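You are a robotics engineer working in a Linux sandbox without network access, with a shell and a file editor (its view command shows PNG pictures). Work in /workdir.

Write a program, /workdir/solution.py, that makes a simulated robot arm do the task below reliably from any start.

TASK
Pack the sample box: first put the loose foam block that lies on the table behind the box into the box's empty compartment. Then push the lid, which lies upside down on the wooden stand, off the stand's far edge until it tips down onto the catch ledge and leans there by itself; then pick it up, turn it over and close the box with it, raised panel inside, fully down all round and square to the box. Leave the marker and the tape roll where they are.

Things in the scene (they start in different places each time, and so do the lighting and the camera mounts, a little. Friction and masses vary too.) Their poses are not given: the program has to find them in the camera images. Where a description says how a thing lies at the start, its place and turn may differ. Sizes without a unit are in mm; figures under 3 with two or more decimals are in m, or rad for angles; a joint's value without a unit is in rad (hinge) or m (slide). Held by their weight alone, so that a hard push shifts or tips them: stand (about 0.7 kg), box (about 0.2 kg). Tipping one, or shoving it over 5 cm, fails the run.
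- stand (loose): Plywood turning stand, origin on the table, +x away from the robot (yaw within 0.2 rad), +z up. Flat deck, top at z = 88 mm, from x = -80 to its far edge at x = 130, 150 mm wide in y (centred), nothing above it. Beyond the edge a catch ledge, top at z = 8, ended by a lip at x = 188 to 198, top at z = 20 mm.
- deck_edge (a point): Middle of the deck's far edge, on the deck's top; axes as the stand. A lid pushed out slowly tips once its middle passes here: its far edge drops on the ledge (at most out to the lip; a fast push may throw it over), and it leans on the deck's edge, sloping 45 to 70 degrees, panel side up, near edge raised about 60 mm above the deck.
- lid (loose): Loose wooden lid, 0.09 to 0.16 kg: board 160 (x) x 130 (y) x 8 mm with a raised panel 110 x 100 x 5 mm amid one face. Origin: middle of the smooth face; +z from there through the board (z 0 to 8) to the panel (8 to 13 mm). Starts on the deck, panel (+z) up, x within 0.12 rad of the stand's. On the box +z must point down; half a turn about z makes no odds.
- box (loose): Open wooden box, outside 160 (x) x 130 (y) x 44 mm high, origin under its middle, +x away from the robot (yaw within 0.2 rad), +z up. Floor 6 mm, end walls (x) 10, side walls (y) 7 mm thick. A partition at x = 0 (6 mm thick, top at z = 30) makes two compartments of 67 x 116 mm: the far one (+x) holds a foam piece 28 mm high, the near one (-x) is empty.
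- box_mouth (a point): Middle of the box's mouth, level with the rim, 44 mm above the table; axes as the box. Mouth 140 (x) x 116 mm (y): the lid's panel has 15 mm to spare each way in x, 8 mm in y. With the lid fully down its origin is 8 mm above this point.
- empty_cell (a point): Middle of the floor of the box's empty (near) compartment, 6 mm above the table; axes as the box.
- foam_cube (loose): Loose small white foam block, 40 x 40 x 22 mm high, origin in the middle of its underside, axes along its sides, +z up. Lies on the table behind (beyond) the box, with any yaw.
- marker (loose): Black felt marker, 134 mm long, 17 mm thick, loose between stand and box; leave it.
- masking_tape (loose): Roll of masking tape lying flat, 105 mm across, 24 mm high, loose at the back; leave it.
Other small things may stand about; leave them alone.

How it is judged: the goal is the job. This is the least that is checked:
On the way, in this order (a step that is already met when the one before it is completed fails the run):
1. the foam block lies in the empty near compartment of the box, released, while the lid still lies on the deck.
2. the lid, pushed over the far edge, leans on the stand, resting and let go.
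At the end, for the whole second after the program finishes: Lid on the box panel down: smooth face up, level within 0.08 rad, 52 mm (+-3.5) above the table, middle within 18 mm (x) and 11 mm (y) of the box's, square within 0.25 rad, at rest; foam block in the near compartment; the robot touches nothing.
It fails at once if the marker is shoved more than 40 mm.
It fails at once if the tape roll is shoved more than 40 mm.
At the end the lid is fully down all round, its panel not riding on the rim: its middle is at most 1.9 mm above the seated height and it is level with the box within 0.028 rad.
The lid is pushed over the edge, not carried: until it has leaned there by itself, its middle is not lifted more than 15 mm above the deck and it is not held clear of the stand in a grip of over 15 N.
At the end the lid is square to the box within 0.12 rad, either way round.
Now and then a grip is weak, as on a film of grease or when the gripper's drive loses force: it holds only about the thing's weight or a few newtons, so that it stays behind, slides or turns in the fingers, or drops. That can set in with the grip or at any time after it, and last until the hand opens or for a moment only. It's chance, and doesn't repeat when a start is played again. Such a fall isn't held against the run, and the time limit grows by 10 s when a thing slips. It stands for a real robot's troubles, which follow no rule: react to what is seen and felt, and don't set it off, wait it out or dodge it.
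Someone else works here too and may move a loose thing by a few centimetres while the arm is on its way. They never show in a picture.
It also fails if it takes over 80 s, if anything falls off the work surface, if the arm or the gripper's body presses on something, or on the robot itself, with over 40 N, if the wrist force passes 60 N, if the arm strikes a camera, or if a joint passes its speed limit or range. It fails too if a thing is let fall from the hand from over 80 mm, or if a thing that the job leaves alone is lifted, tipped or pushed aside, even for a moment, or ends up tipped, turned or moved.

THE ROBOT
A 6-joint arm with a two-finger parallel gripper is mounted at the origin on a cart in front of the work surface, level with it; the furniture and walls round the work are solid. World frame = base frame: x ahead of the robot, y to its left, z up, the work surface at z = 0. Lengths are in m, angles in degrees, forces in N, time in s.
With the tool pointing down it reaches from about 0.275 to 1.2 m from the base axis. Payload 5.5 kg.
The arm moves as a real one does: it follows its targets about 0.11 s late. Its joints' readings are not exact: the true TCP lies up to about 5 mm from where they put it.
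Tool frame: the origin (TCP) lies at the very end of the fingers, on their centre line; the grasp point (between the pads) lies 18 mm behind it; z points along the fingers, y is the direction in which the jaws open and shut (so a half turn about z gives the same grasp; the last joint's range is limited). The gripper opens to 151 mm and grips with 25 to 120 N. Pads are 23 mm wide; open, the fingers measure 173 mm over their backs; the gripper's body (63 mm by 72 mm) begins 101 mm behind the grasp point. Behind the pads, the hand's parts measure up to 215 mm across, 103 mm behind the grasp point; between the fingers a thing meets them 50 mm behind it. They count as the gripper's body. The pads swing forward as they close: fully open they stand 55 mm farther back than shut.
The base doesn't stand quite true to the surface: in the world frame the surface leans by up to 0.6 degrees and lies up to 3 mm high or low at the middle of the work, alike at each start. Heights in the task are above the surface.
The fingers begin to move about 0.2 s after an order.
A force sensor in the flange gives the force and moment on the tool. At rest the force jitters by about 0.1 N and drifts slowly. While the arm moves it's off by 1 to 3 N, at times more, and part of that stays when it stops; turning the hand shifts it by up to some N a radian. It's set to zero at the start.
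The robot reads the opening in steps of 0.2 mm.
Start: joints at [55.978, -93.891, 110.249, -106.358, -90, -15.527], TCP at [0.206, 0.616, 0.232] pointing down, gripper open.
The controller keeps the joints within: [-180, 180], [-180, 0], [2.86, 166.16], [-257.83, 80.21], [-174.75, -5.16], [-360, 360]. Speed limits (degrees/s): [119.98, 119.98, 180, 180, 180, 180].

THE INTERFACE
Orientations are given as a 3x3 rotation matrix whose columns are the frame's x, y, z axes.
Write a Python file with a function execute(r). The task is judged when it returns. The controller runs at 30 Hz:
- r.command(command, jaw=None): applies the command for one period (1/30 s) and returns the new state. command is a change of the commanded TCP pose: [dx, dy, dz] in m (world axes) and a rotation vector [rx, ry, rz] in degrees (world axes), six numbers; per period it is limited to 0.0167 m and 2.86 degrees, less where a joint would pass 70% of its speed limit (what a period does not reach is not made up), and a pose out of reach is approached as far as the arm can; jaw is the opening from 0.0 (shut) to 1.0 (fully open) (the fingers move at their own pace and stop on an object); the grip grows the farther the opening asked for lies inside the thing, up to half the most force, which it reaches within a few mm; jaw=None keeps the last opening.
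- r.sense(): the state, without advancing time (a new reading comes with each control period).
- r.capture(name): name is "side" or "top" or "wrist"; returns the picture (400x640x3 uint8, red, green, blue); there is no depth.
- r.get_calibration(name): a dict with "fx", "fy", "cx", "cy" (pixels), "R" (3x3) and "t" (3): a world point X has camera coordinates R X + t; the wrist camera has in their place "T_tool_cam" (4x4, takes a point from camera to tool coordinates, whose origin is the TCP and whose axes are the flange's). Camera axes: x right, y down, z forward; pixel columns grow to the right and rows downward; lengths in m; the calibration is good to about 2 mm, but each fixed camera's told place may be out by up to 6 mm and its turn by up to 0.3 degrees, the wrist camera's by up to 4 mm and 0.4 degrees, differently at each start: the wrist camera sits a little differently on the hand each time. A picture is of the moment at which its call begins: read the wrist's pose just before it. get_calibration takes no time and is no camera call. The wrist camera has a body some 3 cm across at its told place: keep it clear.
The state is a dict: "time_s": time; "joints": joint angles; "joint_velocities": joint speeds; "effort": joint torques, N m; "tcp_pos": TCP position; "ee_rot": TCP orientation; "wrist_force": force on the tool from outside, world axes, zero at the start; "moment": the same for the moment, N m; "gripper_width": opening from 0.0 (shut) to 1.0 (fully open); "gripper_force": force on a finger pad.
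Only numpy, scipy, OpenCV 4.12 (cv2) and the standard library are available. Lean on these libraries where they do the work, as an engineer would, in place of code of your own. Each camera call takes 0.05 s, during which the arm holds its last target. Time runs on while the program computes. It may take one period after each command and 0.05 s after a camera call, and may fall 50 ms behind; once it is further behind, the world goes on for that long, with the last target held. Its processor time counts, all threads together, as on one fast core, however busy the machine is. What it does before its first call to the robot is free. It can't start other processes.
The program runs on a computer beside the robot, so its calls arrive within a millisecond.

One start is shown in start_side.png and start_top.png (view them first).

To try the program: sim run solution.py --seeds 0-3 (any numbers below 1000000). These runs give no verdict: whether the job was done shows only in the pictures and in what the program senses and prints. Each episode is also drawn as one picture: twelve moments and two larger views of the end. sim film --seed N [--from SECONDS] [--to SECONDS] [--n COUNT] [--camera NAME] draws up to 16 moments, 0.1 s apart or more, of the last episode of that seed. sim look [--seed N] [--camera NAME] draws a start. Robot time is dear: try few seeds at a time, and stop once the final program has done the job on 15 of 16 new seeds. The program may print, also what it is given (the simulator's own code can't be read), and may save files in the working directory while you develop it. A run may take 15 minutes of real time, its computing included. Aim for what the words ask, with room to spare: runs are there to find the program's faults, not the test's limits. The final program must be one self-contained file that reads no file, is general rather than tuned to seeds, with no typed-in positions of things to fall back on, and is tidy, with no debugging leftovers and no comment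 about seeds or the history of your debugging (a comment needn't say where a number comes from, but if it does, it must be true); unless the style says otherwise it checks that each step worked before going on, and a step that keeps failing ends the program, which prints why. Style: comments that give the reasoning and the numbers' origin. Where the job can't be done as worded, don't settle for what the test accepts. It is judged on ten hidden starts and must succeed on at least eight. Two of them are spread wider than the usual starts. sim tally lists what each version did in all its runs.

View /workdir/start_side.png

View /workdir/start_top.png

```bash
cd /workdir; ls -la; sim --help; sim run --help; sim look --help; sim film --help; nproc; python3 -c "import cv2,scipy;print(cv2.__version__,scipy.__version__)"; python3 -c "import matplotlib"
```

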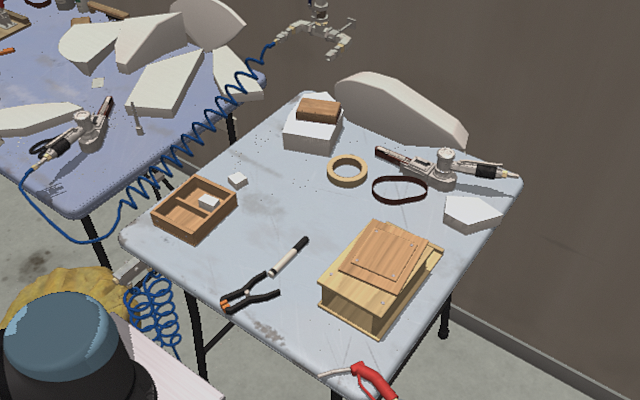

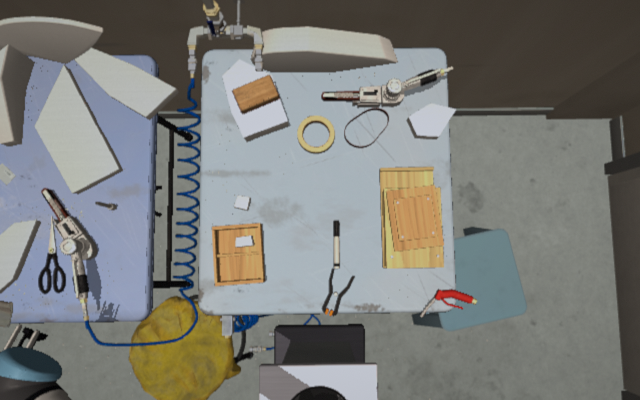

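```text
total 692
drwxr-xr-x  3 agent agent   4096 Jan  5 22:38 .
drwxr-xr-x 23 root  root    4096 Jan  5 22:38 ..
drwxr-xr-x  2 agent agent   4096 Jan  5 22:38 pics
-rw-r--r--  1 agent agent 382180 Jan  1  1970 start_side.png
-rw-r--r--  1 agent agent 308023 Jan  1  1970 start_top.png
usage: sim [-h] {run,look,film,tally} ...

positional arguments:
  {run,look,film,tally}

options:
  -h, --help            show this help message and exit
usage: sim run [-h] [--seeds SEEDS] [--film] program

positional arguments:
  program

options:
  -h, --help     show this help message and exit
  --seeds SEEDS
  --film
usage: sim look [-h] [--seed SEED] [--camera CAMERA]

options:
  -h, --help       show this help message and exit
  --seed SEED
  --camera CAMERA
usage: sim film [-h] [--seed SEED] [--from START] [--to STOP] [--n N]
                [--camera CAMERA]

options:
  -h, --help       show this help message and exit
  --seed SEED
  --from START
  --to STOP
  --n N
  --camera CAMERA
4
4.12.0 1.16.1
Traceback (most recent call last):
  File "<string>", line 1, in <module>
    import matplotlib
ModuleNotFoundError: No module named 'matplotlib'
```

```bash
cd /workdir; for s in 0 1 2 3 4 5; do sim look --seed $s --camera top; done; sim look --seed 0 --camera wrist; sim look --seed 0; ls pics
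cat > p0.py <<'E'
import numpy as np
def execute(r):
    np.set_printoptions(precision=4,suppress=True)
    for n in ['side','top','wrist']: print(n,r.get_calibration(n))
    print(r.sense())
E
sim run p0.py --seeds 0
```

```text
picture: /workdir/pics/look_1.png
picture: /workdir/pics/look_2.png
picture: /workdir/pics/look_3.png
picture: /workdir/pics/look_4.png
picture: /workdir/pics/look_5.png
picture: /workdir/pics/look_6.png
picture: /workdir/pics/look_7.png
picture: /workdir/pics/look_8.png
look_1.png
look_2.png
look_3.png
look_4.png
look_5.png
look_6.png
look_7.png
look_8.png
seed 0: ran (1.3 s)
  peaks (forces smoothed over 0.04 s; joint_speed as a share of its limit): {'wrist_N': 0.04, 'joint_speed': 0.0}
  printed:
    side {'fx': 583.6469717805762, 'fy': 583.6469717805762, 'cx': 315.1305054048995, 'cy': 196.22282642624944, 'R': array([[ 0.592 , -0.8059, -0.0111],
           [-0.5696, -0.4086, -0.7131],
           [ 0.5701,  0.4285, -0.701 ]]), 't': array([-0.3701,  0.3773,  1.0525])}
    top {'fx': 503.03687126843874, 'fy': 503.03687126843874, 'cx': 326.6708162636477, 'cy': 202.05622578653535, 'R': array([[ 0.0026, -1.    ,  0.0034],
           [-0.9924, -0.003 , -0.1226],
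           [ 0.1226, -0.0031, -0.9924]]), 't': array([-0.0055,  0.6079,  1.3231])}
    wrist {'fx': 440.11904156579675, 'fy': 440.11904156579675, 'cx': 320.70983002475816, 'cy': 203.88348028243726, 'T_tool_cam': array([[ 0.0003, -0.9532, -0.3023,  0.0804],
           [ 1.    ,  0.0004, -0.0003,  0.0149],
           [ 0.0004, -0.3023,  0.9532, -0.2227],
           [ 0.    ,  0.    ,  0.    ,  1.    ]])}
    {'time_s': 0.0, 'joints': array([  55.9778,  -93.8907,  110.2489, -106.3581,  -90.0001,  -15.5277]), 'joint_velocities': array([ 0.0887, -0.0504, -0.1872, -0.0715, -0.1428, -0.006 ]), 'effort': array([  0.4695, -40.6779, -47.1094,  -4.5162,   0.0355,   0.0061]), 'tcp_pos': array([0.2062, 0.6164, 0.232 ]), 'ee_rot': array([[ 0.3172,  0.9484,  0.    ],
           [ 0.9484, -0.3172, -0.    ],
           [-0.    ,  0.    , -1.    ]]), 'wrist_force': array([0., 0., 0.]), 'moment': array([-0.0001, -0.0009,  0.0005]), 'gripper_force': 0.0, 'gripper_width': 0.9994827586206897}
1 run
```

```bash
cd /workdir; ls pics; python3 -c "
import cv2,numpy as np
I=[cv2.imread(f'pics/look_{i}.png') for i in range(1,9)]
print([i.shape for i in I])
J=[cv2.resize(i[20:340,160:500],None,fx=1.8,fy=1.8,interpolation=cv2.INTER_CUBIC) for i in I[:6]]
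cv2.imwrite('m.png',np.vstack([np.hstack(J[:3]),np.hstack(J[3:])]))"
```

View /workdir/m.png

View /workdir/pics/look_7.png

View /workdir/pics/look_8.png

```text
look_1.png
look_2.png
look_3.png
look_4.png
look_5.png
look_6.png
look_7.png
look_8.png
[(400, 640, 3), (400, 640, 3), (400, 640, 3), (400, 640, 3), (400, 640, 3), (400, 640, 3), (400, 640, 3), (400, 640, 3)]
```

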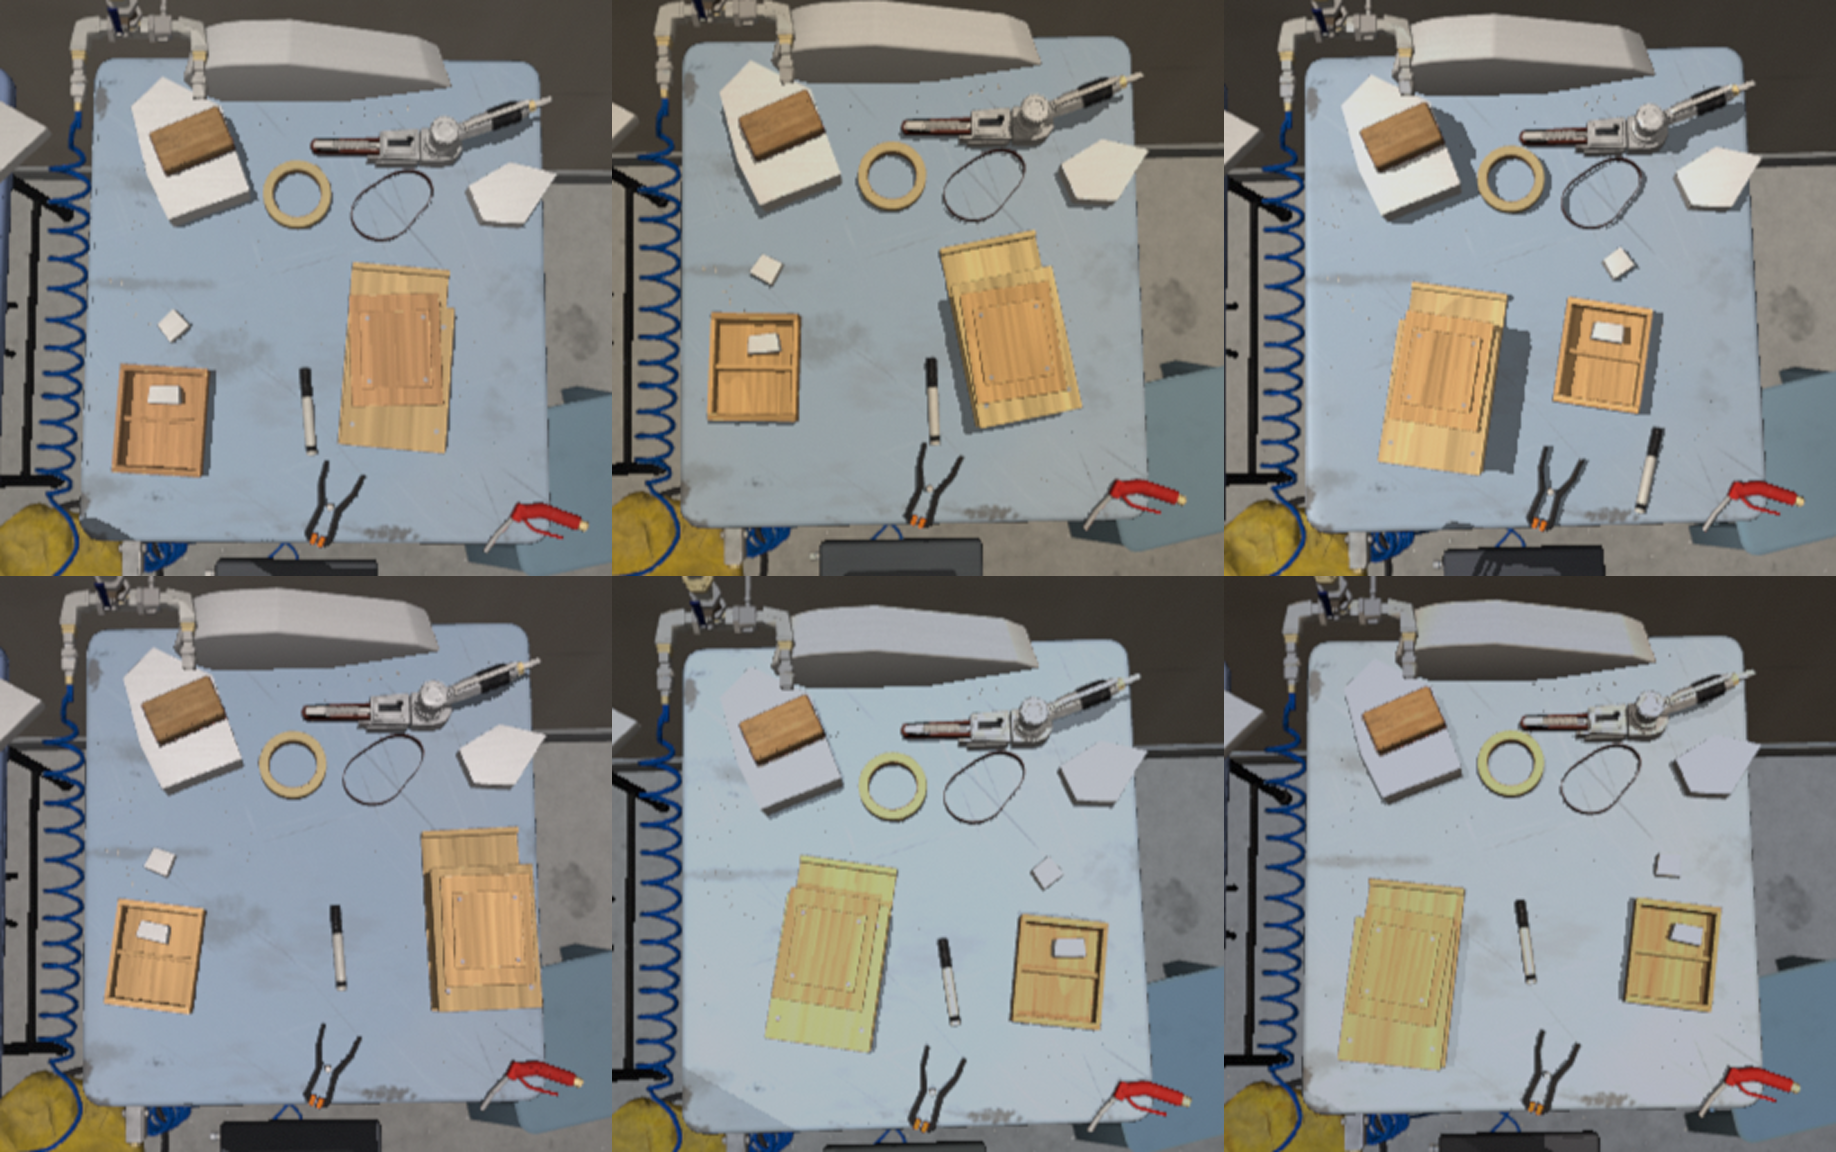

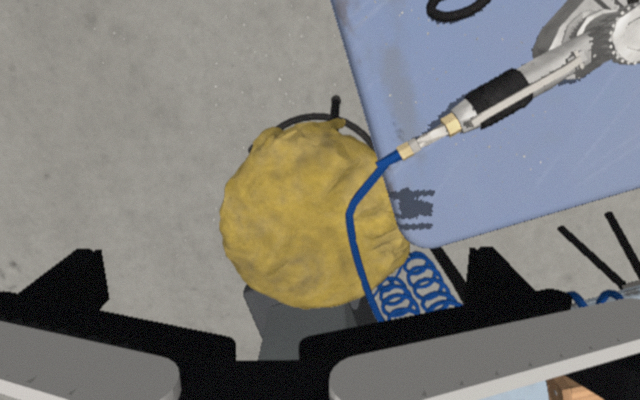

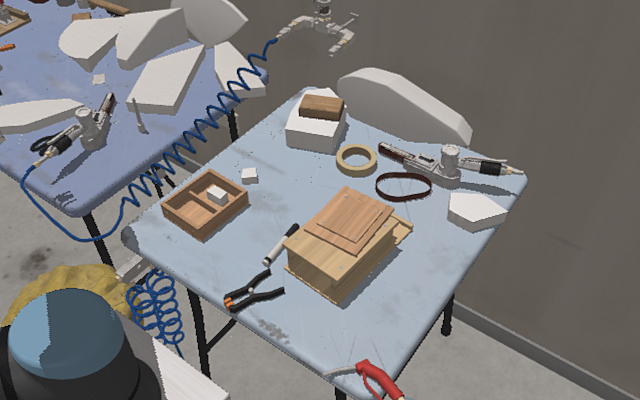

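```bash
cd /workdir; cat > kin.py <<'E'
import numpy as np
def fk(q,P,tool=0,all=False):
    d1,a2,a3,d4,d5,d6=P
    T=np.diag([-1.,-1,1,1]);out=[]
    for t,d,a,al in zip(np.radians(q),[d1,0,0,d4,d5,d6+tool],[0,a2,a3,0,0,0],[np.pi/2,0,0,np.pi/2,-np.pi/2,0]):
        c,s,ca,sa=np.cos(t),np.sin(t),np.cos(al),np.sin(al)
        T=T@np.array([[c,-s*ca,s*sa,a*c],[s,c*ca,-c*sa,a*s],[0,sa,ca,d],[0,0,0,1]]);out.append(T)
    return out if all else T
E10=(0.1807,-0.6127,-0.57155,0.17415,0.11985,0.11655);C10=(0.1273,-0.612,-0.5723,0.163941,0.1157,0.0922)
if __name__=='__main__':
    np.set_printoptions(precision=4,suppress=True)
    for P in (E10,C10): print(fk([55.978,-93.891,110.249,-106.358,-90,-15.527],P))
E
python3 kin.py
for s in 6 7 8 9 10 11 12 13 14 15 16 17; do sim look --seed $s --camera top >/dev/null; done; python3 -c "
import cv2,numpy as np
I=[cv2.imread(f'pics/look_{i}.png') for i in range(9,21)]
J=[cv2.resize(i[20:340,160:500],None,fx=1.4,fy=1.4,interpolation=cv2.INTER_CUBIC) for i in I]
cv2.imwrite('m.png',np.vstack([np.hstack(J[k:k+4]) for k in (0,4,8)]))
cv2.imwrite('m2.png',cv2.resize(cv2.imread('start_side.png')[60:360,120:540],None,fx=4,fy=4,interpolation=cv2.INTER_CUBIC))"
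```

View /workdir/m.png

View /workdir/m2.png

```text
[[ 0.9484 -0.3172  0.      0.2063]
 [-0.3172 -0.9484  0.      0.6169]
 [-0.     -0.     -1.      0.5145]
 [ 0.      0.      0.      1.    ]]
[[ 0.9484 -0.3172  0.      0.2129]
 [-0.3172 -0.9484  0.      0.6083]
 [-0.     -0.     -1.      0.4845]
 [ 0.      0.      0.      1.    ]]
```

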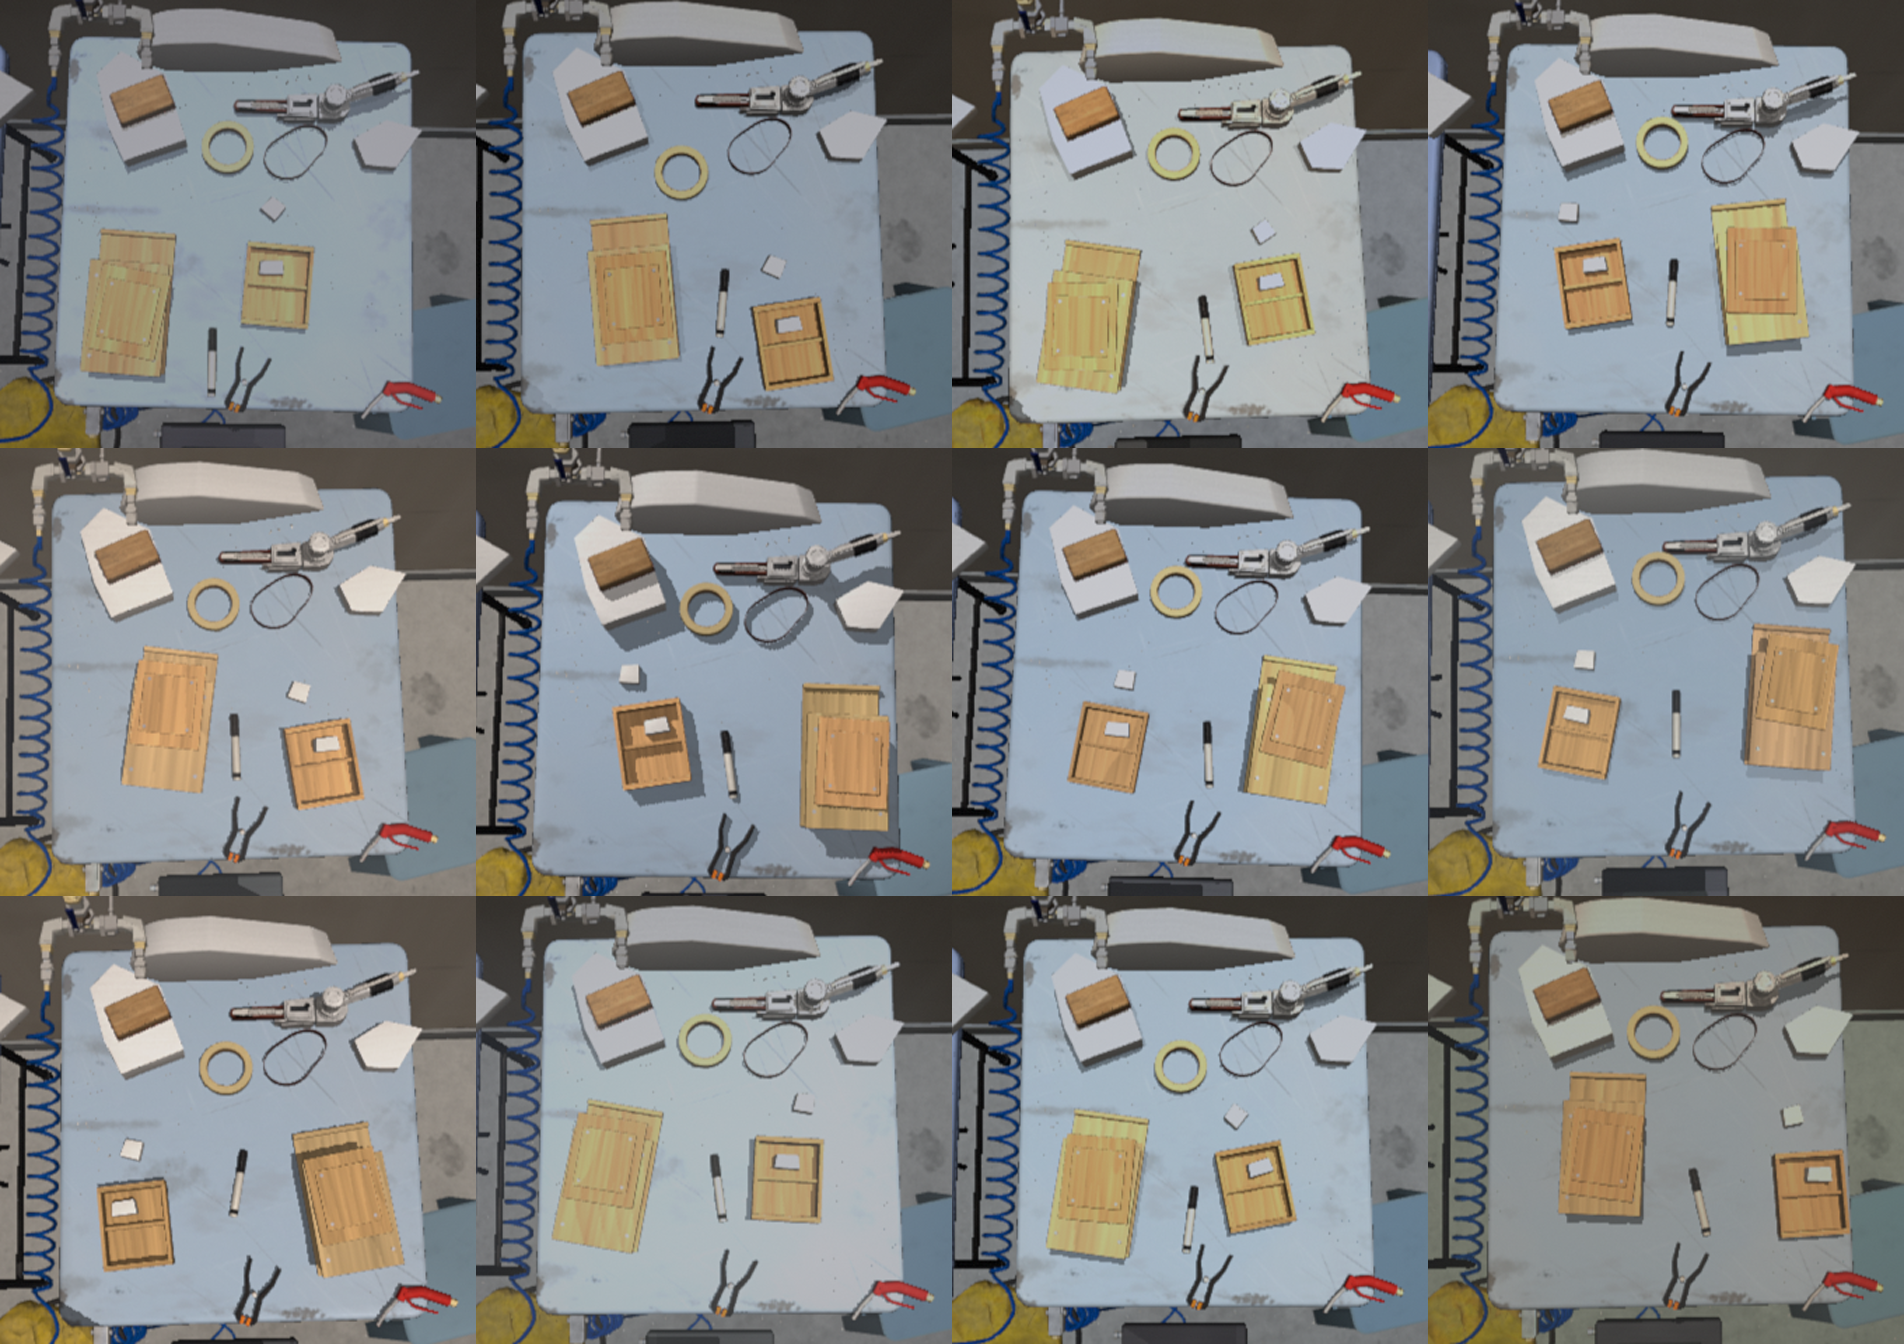

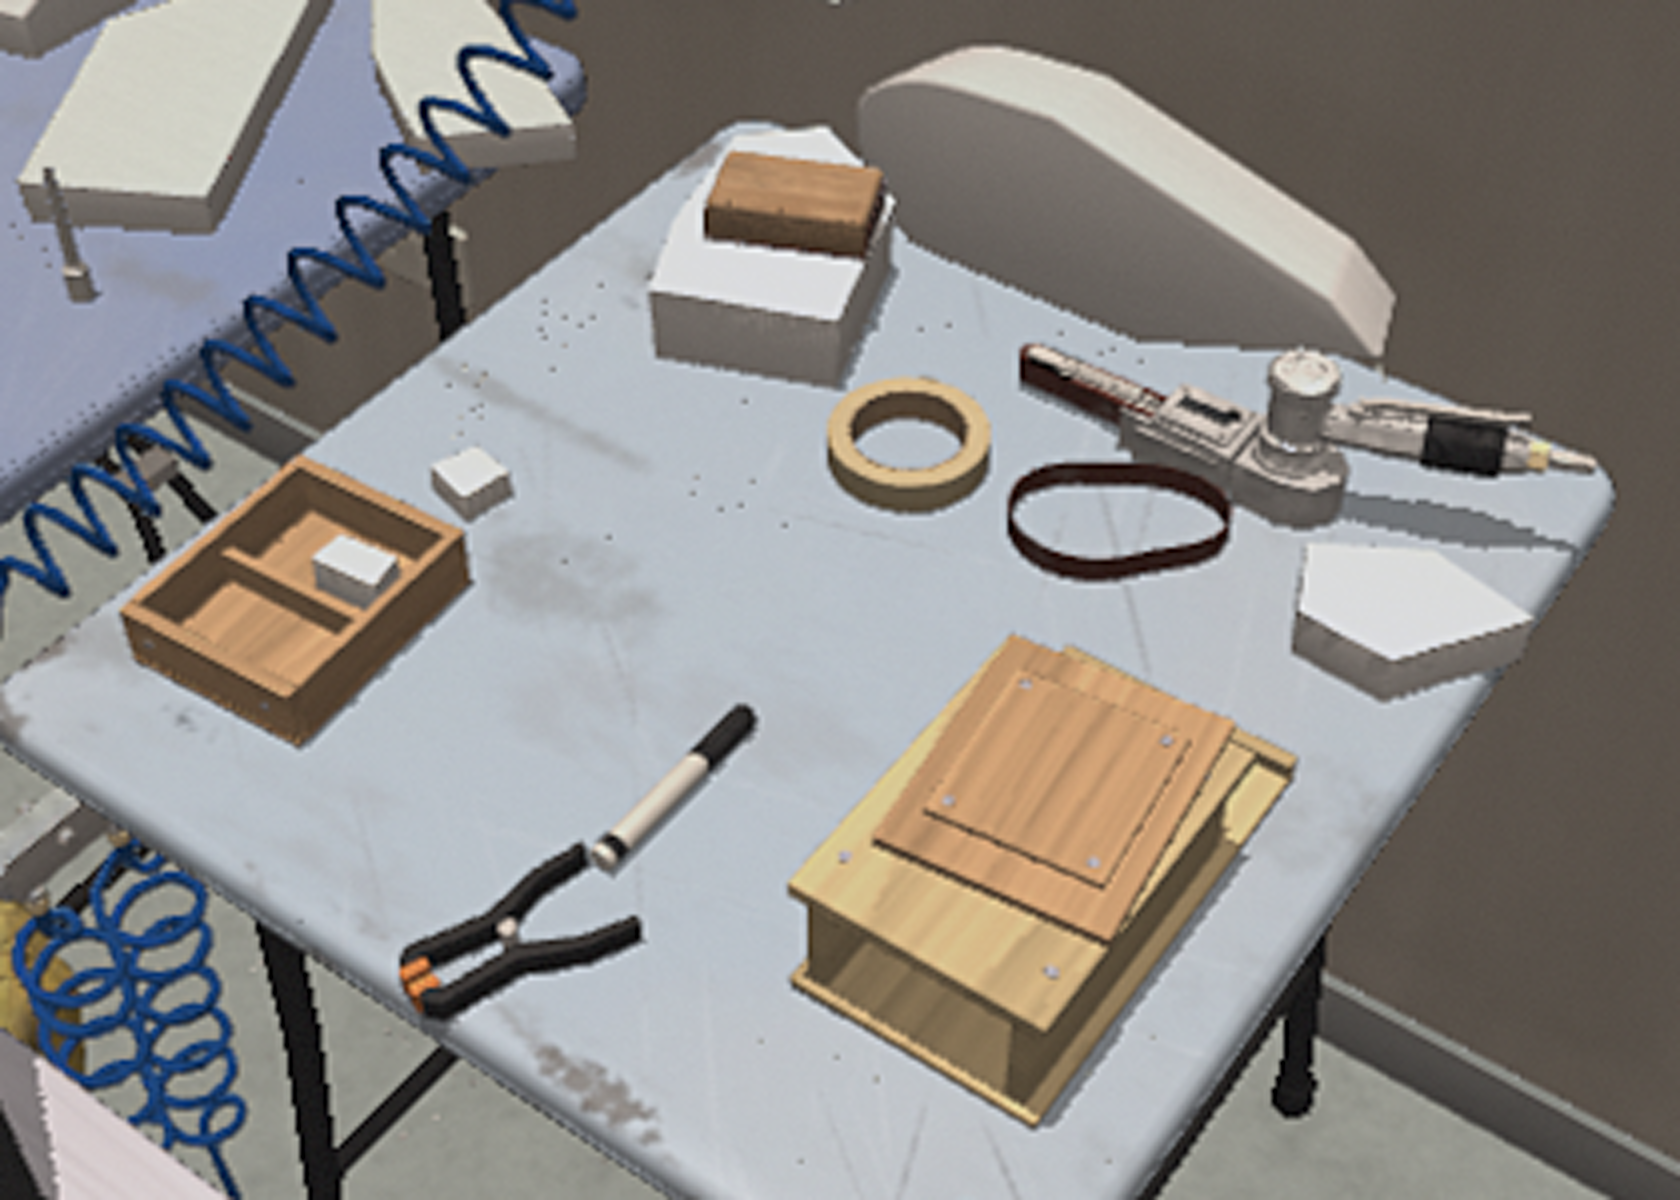

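```bash
cd /workdir; mkdir -p data; cat > p1.py <<'E'
import numpy as np,cv2,pickle,time
from scipy.spatial.transform import Rotation as Ro
def toolR(yaw,pitch): return Ro.from_euler('ZY',[yaw,-pitch],degrees=True).as_matrix()@np.diag([1.,-1,-1])
def execute(r):
    s=r.sense();P=[s['tcp_pos'].copy(),s['ee_rot'].copy()];D=[];L=[]
    def move(p,R,jaw=None,v=.35,w=60,hold=10):
        dp=np.array(p)-P[0];dr=Ro.from_matrix(R@P[1].T).as_rotvec(degrees=True)
        n=int(max(np.linalg.norm(dp)/v,np.linalg.norm(dr)/w,.3)*1.57*30)
        for d in np.diff((1-np.cos(np.linspace(0,np.pi,n+1)))/2): L.append(r.command(np.r_[dp,dr]*d,jaw))
        for i in range(hold): s=r.command(np.zeros(6));L.append(s)
        P[:]=np.array(p),R; print(round(s['time_s'],2),(s['tcp_pos']-p).round(4),s['joints'].round(0),s['wrist_force'].round(1))
    def snap(tag,*names):
        for n in names:
            s=r.sense();D.append(dict(tag=tag,name=n,s=s,cal=r.get_calibration(n),img=r.capture(n)))
    snap('start','top','side','wrist')
    c=D[0]['cal'];im=D[0]['img'].astype(int)
    m=((im[...,0]-im[...,2])>0.25*im[...,0]).astype(np.uint8)&(im[...,0]>60)
    n,lab,st,ce=cv2.connectedComponentsWithStats(m.astype(np.uint8));B=[]
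    for i in range(1,n):
        o=-c['R'].T@c['t'];d=c['R'].T@[(ce[i,0]-c['cx'])/c['fx'],(ce[i,1]-c['cy'])/c['fy'],1];X=o+d*(.05-o[2])/d[2]
        if .33<X[0]<.75 and abs(X[1])<.33:B.append((st[i,4],X))
    B.sort(key=lambda b:-b[0]);S,Bx=B[0][1],B[1][1];print(S,Bx)
    move([.38,.35,.30],toolR(35,5),hold=0)
    move([Bx[0]+.02,Bx[1],.20],toolR(0,10));snap('box','wrist','top','side')
    move([Bx[0]+.12,Bx[1],.09],toolR(0,0),jaw=.45,hold=25);snap('foam','wrist','top','side')
    move([Bx[0]+.05,Bx[1],.26],toolR(0,0),jaw=1,hold=0)
    move([S[0],S[1],.28],toolR(0,10));snap('stand','wrist','top','side')
    move([S[0]-.06,S[1],.22],toolR(0,35));snap('stand2','wrist','top','side')
    move([S[0]-.11,S[1],.16],toolR(0,20),jaw=0,hold=45);snap('stand3','wrist','top','side')
    import os
    if not os.path.exists('data/j.flag'):
        open('data/j.flag','w')
        move([.5,0,.25],toolR(35,0),jaw=0)
        for j in [0,.2,.4,.6,.75,.86,.93,1]:
            for i in range(22):L.append(r.command(np.zeros(6),j))
            snap('jaw%.2f'%j,'wrist','side')
    pickle.dump((D,L),open('data/a_%d_%d.pk'%(S[0]*1000,S[1]*1000),'wb'))
E
sim run p1.py --seeds 0; sim run p1.py --seeds 5-6; ls data
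```

```text
seed 0: stopped at 1.58 s: the program stopped with an error, or used up its computing time (1.58 s)
  peaks (forces smoothed over 0.04 s; joint_speed as a share of its limit): {'wrist_N': 1.37, 'joint_speed': 0.32}
  printed:
    Traceback (most recent call last):
      File "/workdir/p1.py", line 23, in execute
        move([.38,.35,.30],toolR(35,5),hold=0)
        ~~~~^^^^^^^^^^^^^^^^^^^^^^^^^^^^^^^^^^
      File "/workdir/p1.py", line 11, in move
        P[:]=np.array(p),R; print(round(s['time_s'],2),(s['tcp_pos']-p).round(4),s['joints'].round(0),s['wrist_force'].round(1))
                                        ^
    UnboundLocalError: cannot access local variable 's' where it is not associated with a value
    [ 0.56140585 -0.14710485  0.05      ] [0.46693601 0.20182756 0.05      ]
seed 0 drawn, picture: /workdir/pics/film_2_0.png
1 run
seed 5: stopped at 1.58 s: the program stopped with an error, or used up its computing time (1.58 s)
  peaks (forces smoothed over 0.04 s; joint_speed as a share of its limit): {'wrist_N': 1.37, 'joint_speed': 0.32}
  printed:
    Traceback (most recent call last):
      File "/workdir/p1.py", line 23, in execute
        move([.38,.35,.30],toolR(35,5),hold=0)
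        ~~~~^^^^^^^^^^^^^^^^^^^^^^^^^^^^^^^^^^
      File "/workdir/p1.py", line 11, in move
        P[:]=np.array(p),R; print(round(s['time_s'],2),(s['tcp_pos']-p).round(4),s['joints'].round(0),s['wrist_force'].round(1))
                                        ^
    UnboundLocalError: cannot access local variable 's' where it is not associated with a value
    [0.49219369 0.16535866 0.05      ] [ 0.51335783 -0.23799151  0.05      ]
seed 6: stopped at 1.58 s: the program stopped with an error, or used up its computing time (1.58 s)
  peaks (forces smoothed over 0.04 s; joint_speed as a share of its limit): {'wrist_N': 1.36, 'joint_speed': 0.32}
  printed:
    Traceback (most recent call last):
      File "/workdir/p1.py", line 23, in execute
        move([.38,.35,.30],toolR(35,5),hold=0)
        ~~~~^^^^^^^^^^^^^^^^^^^^^^^^^^^^^^^^^^
      File "/workdir/p1.py", line 11, in move
        P[:]=np.array(p),R; print(round(s['time_s'],2),(s['tcp_pos']-p).round(4),s['joints'].round(0),s['wrist_force'].round(1))
                                        ^
    UnboundLocalError: cannot access local variable 's' where it is not associated with a value
    [0.48517345 0.17355561 0.05      ] [ 0.52489821 -0.11331449  0.05      ]
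seed 5 drawn, picture: /workdir/pics/film_4_5.png
seed 6 drawn, picture: /workdir/pics/film_4_6.png
2 run
```

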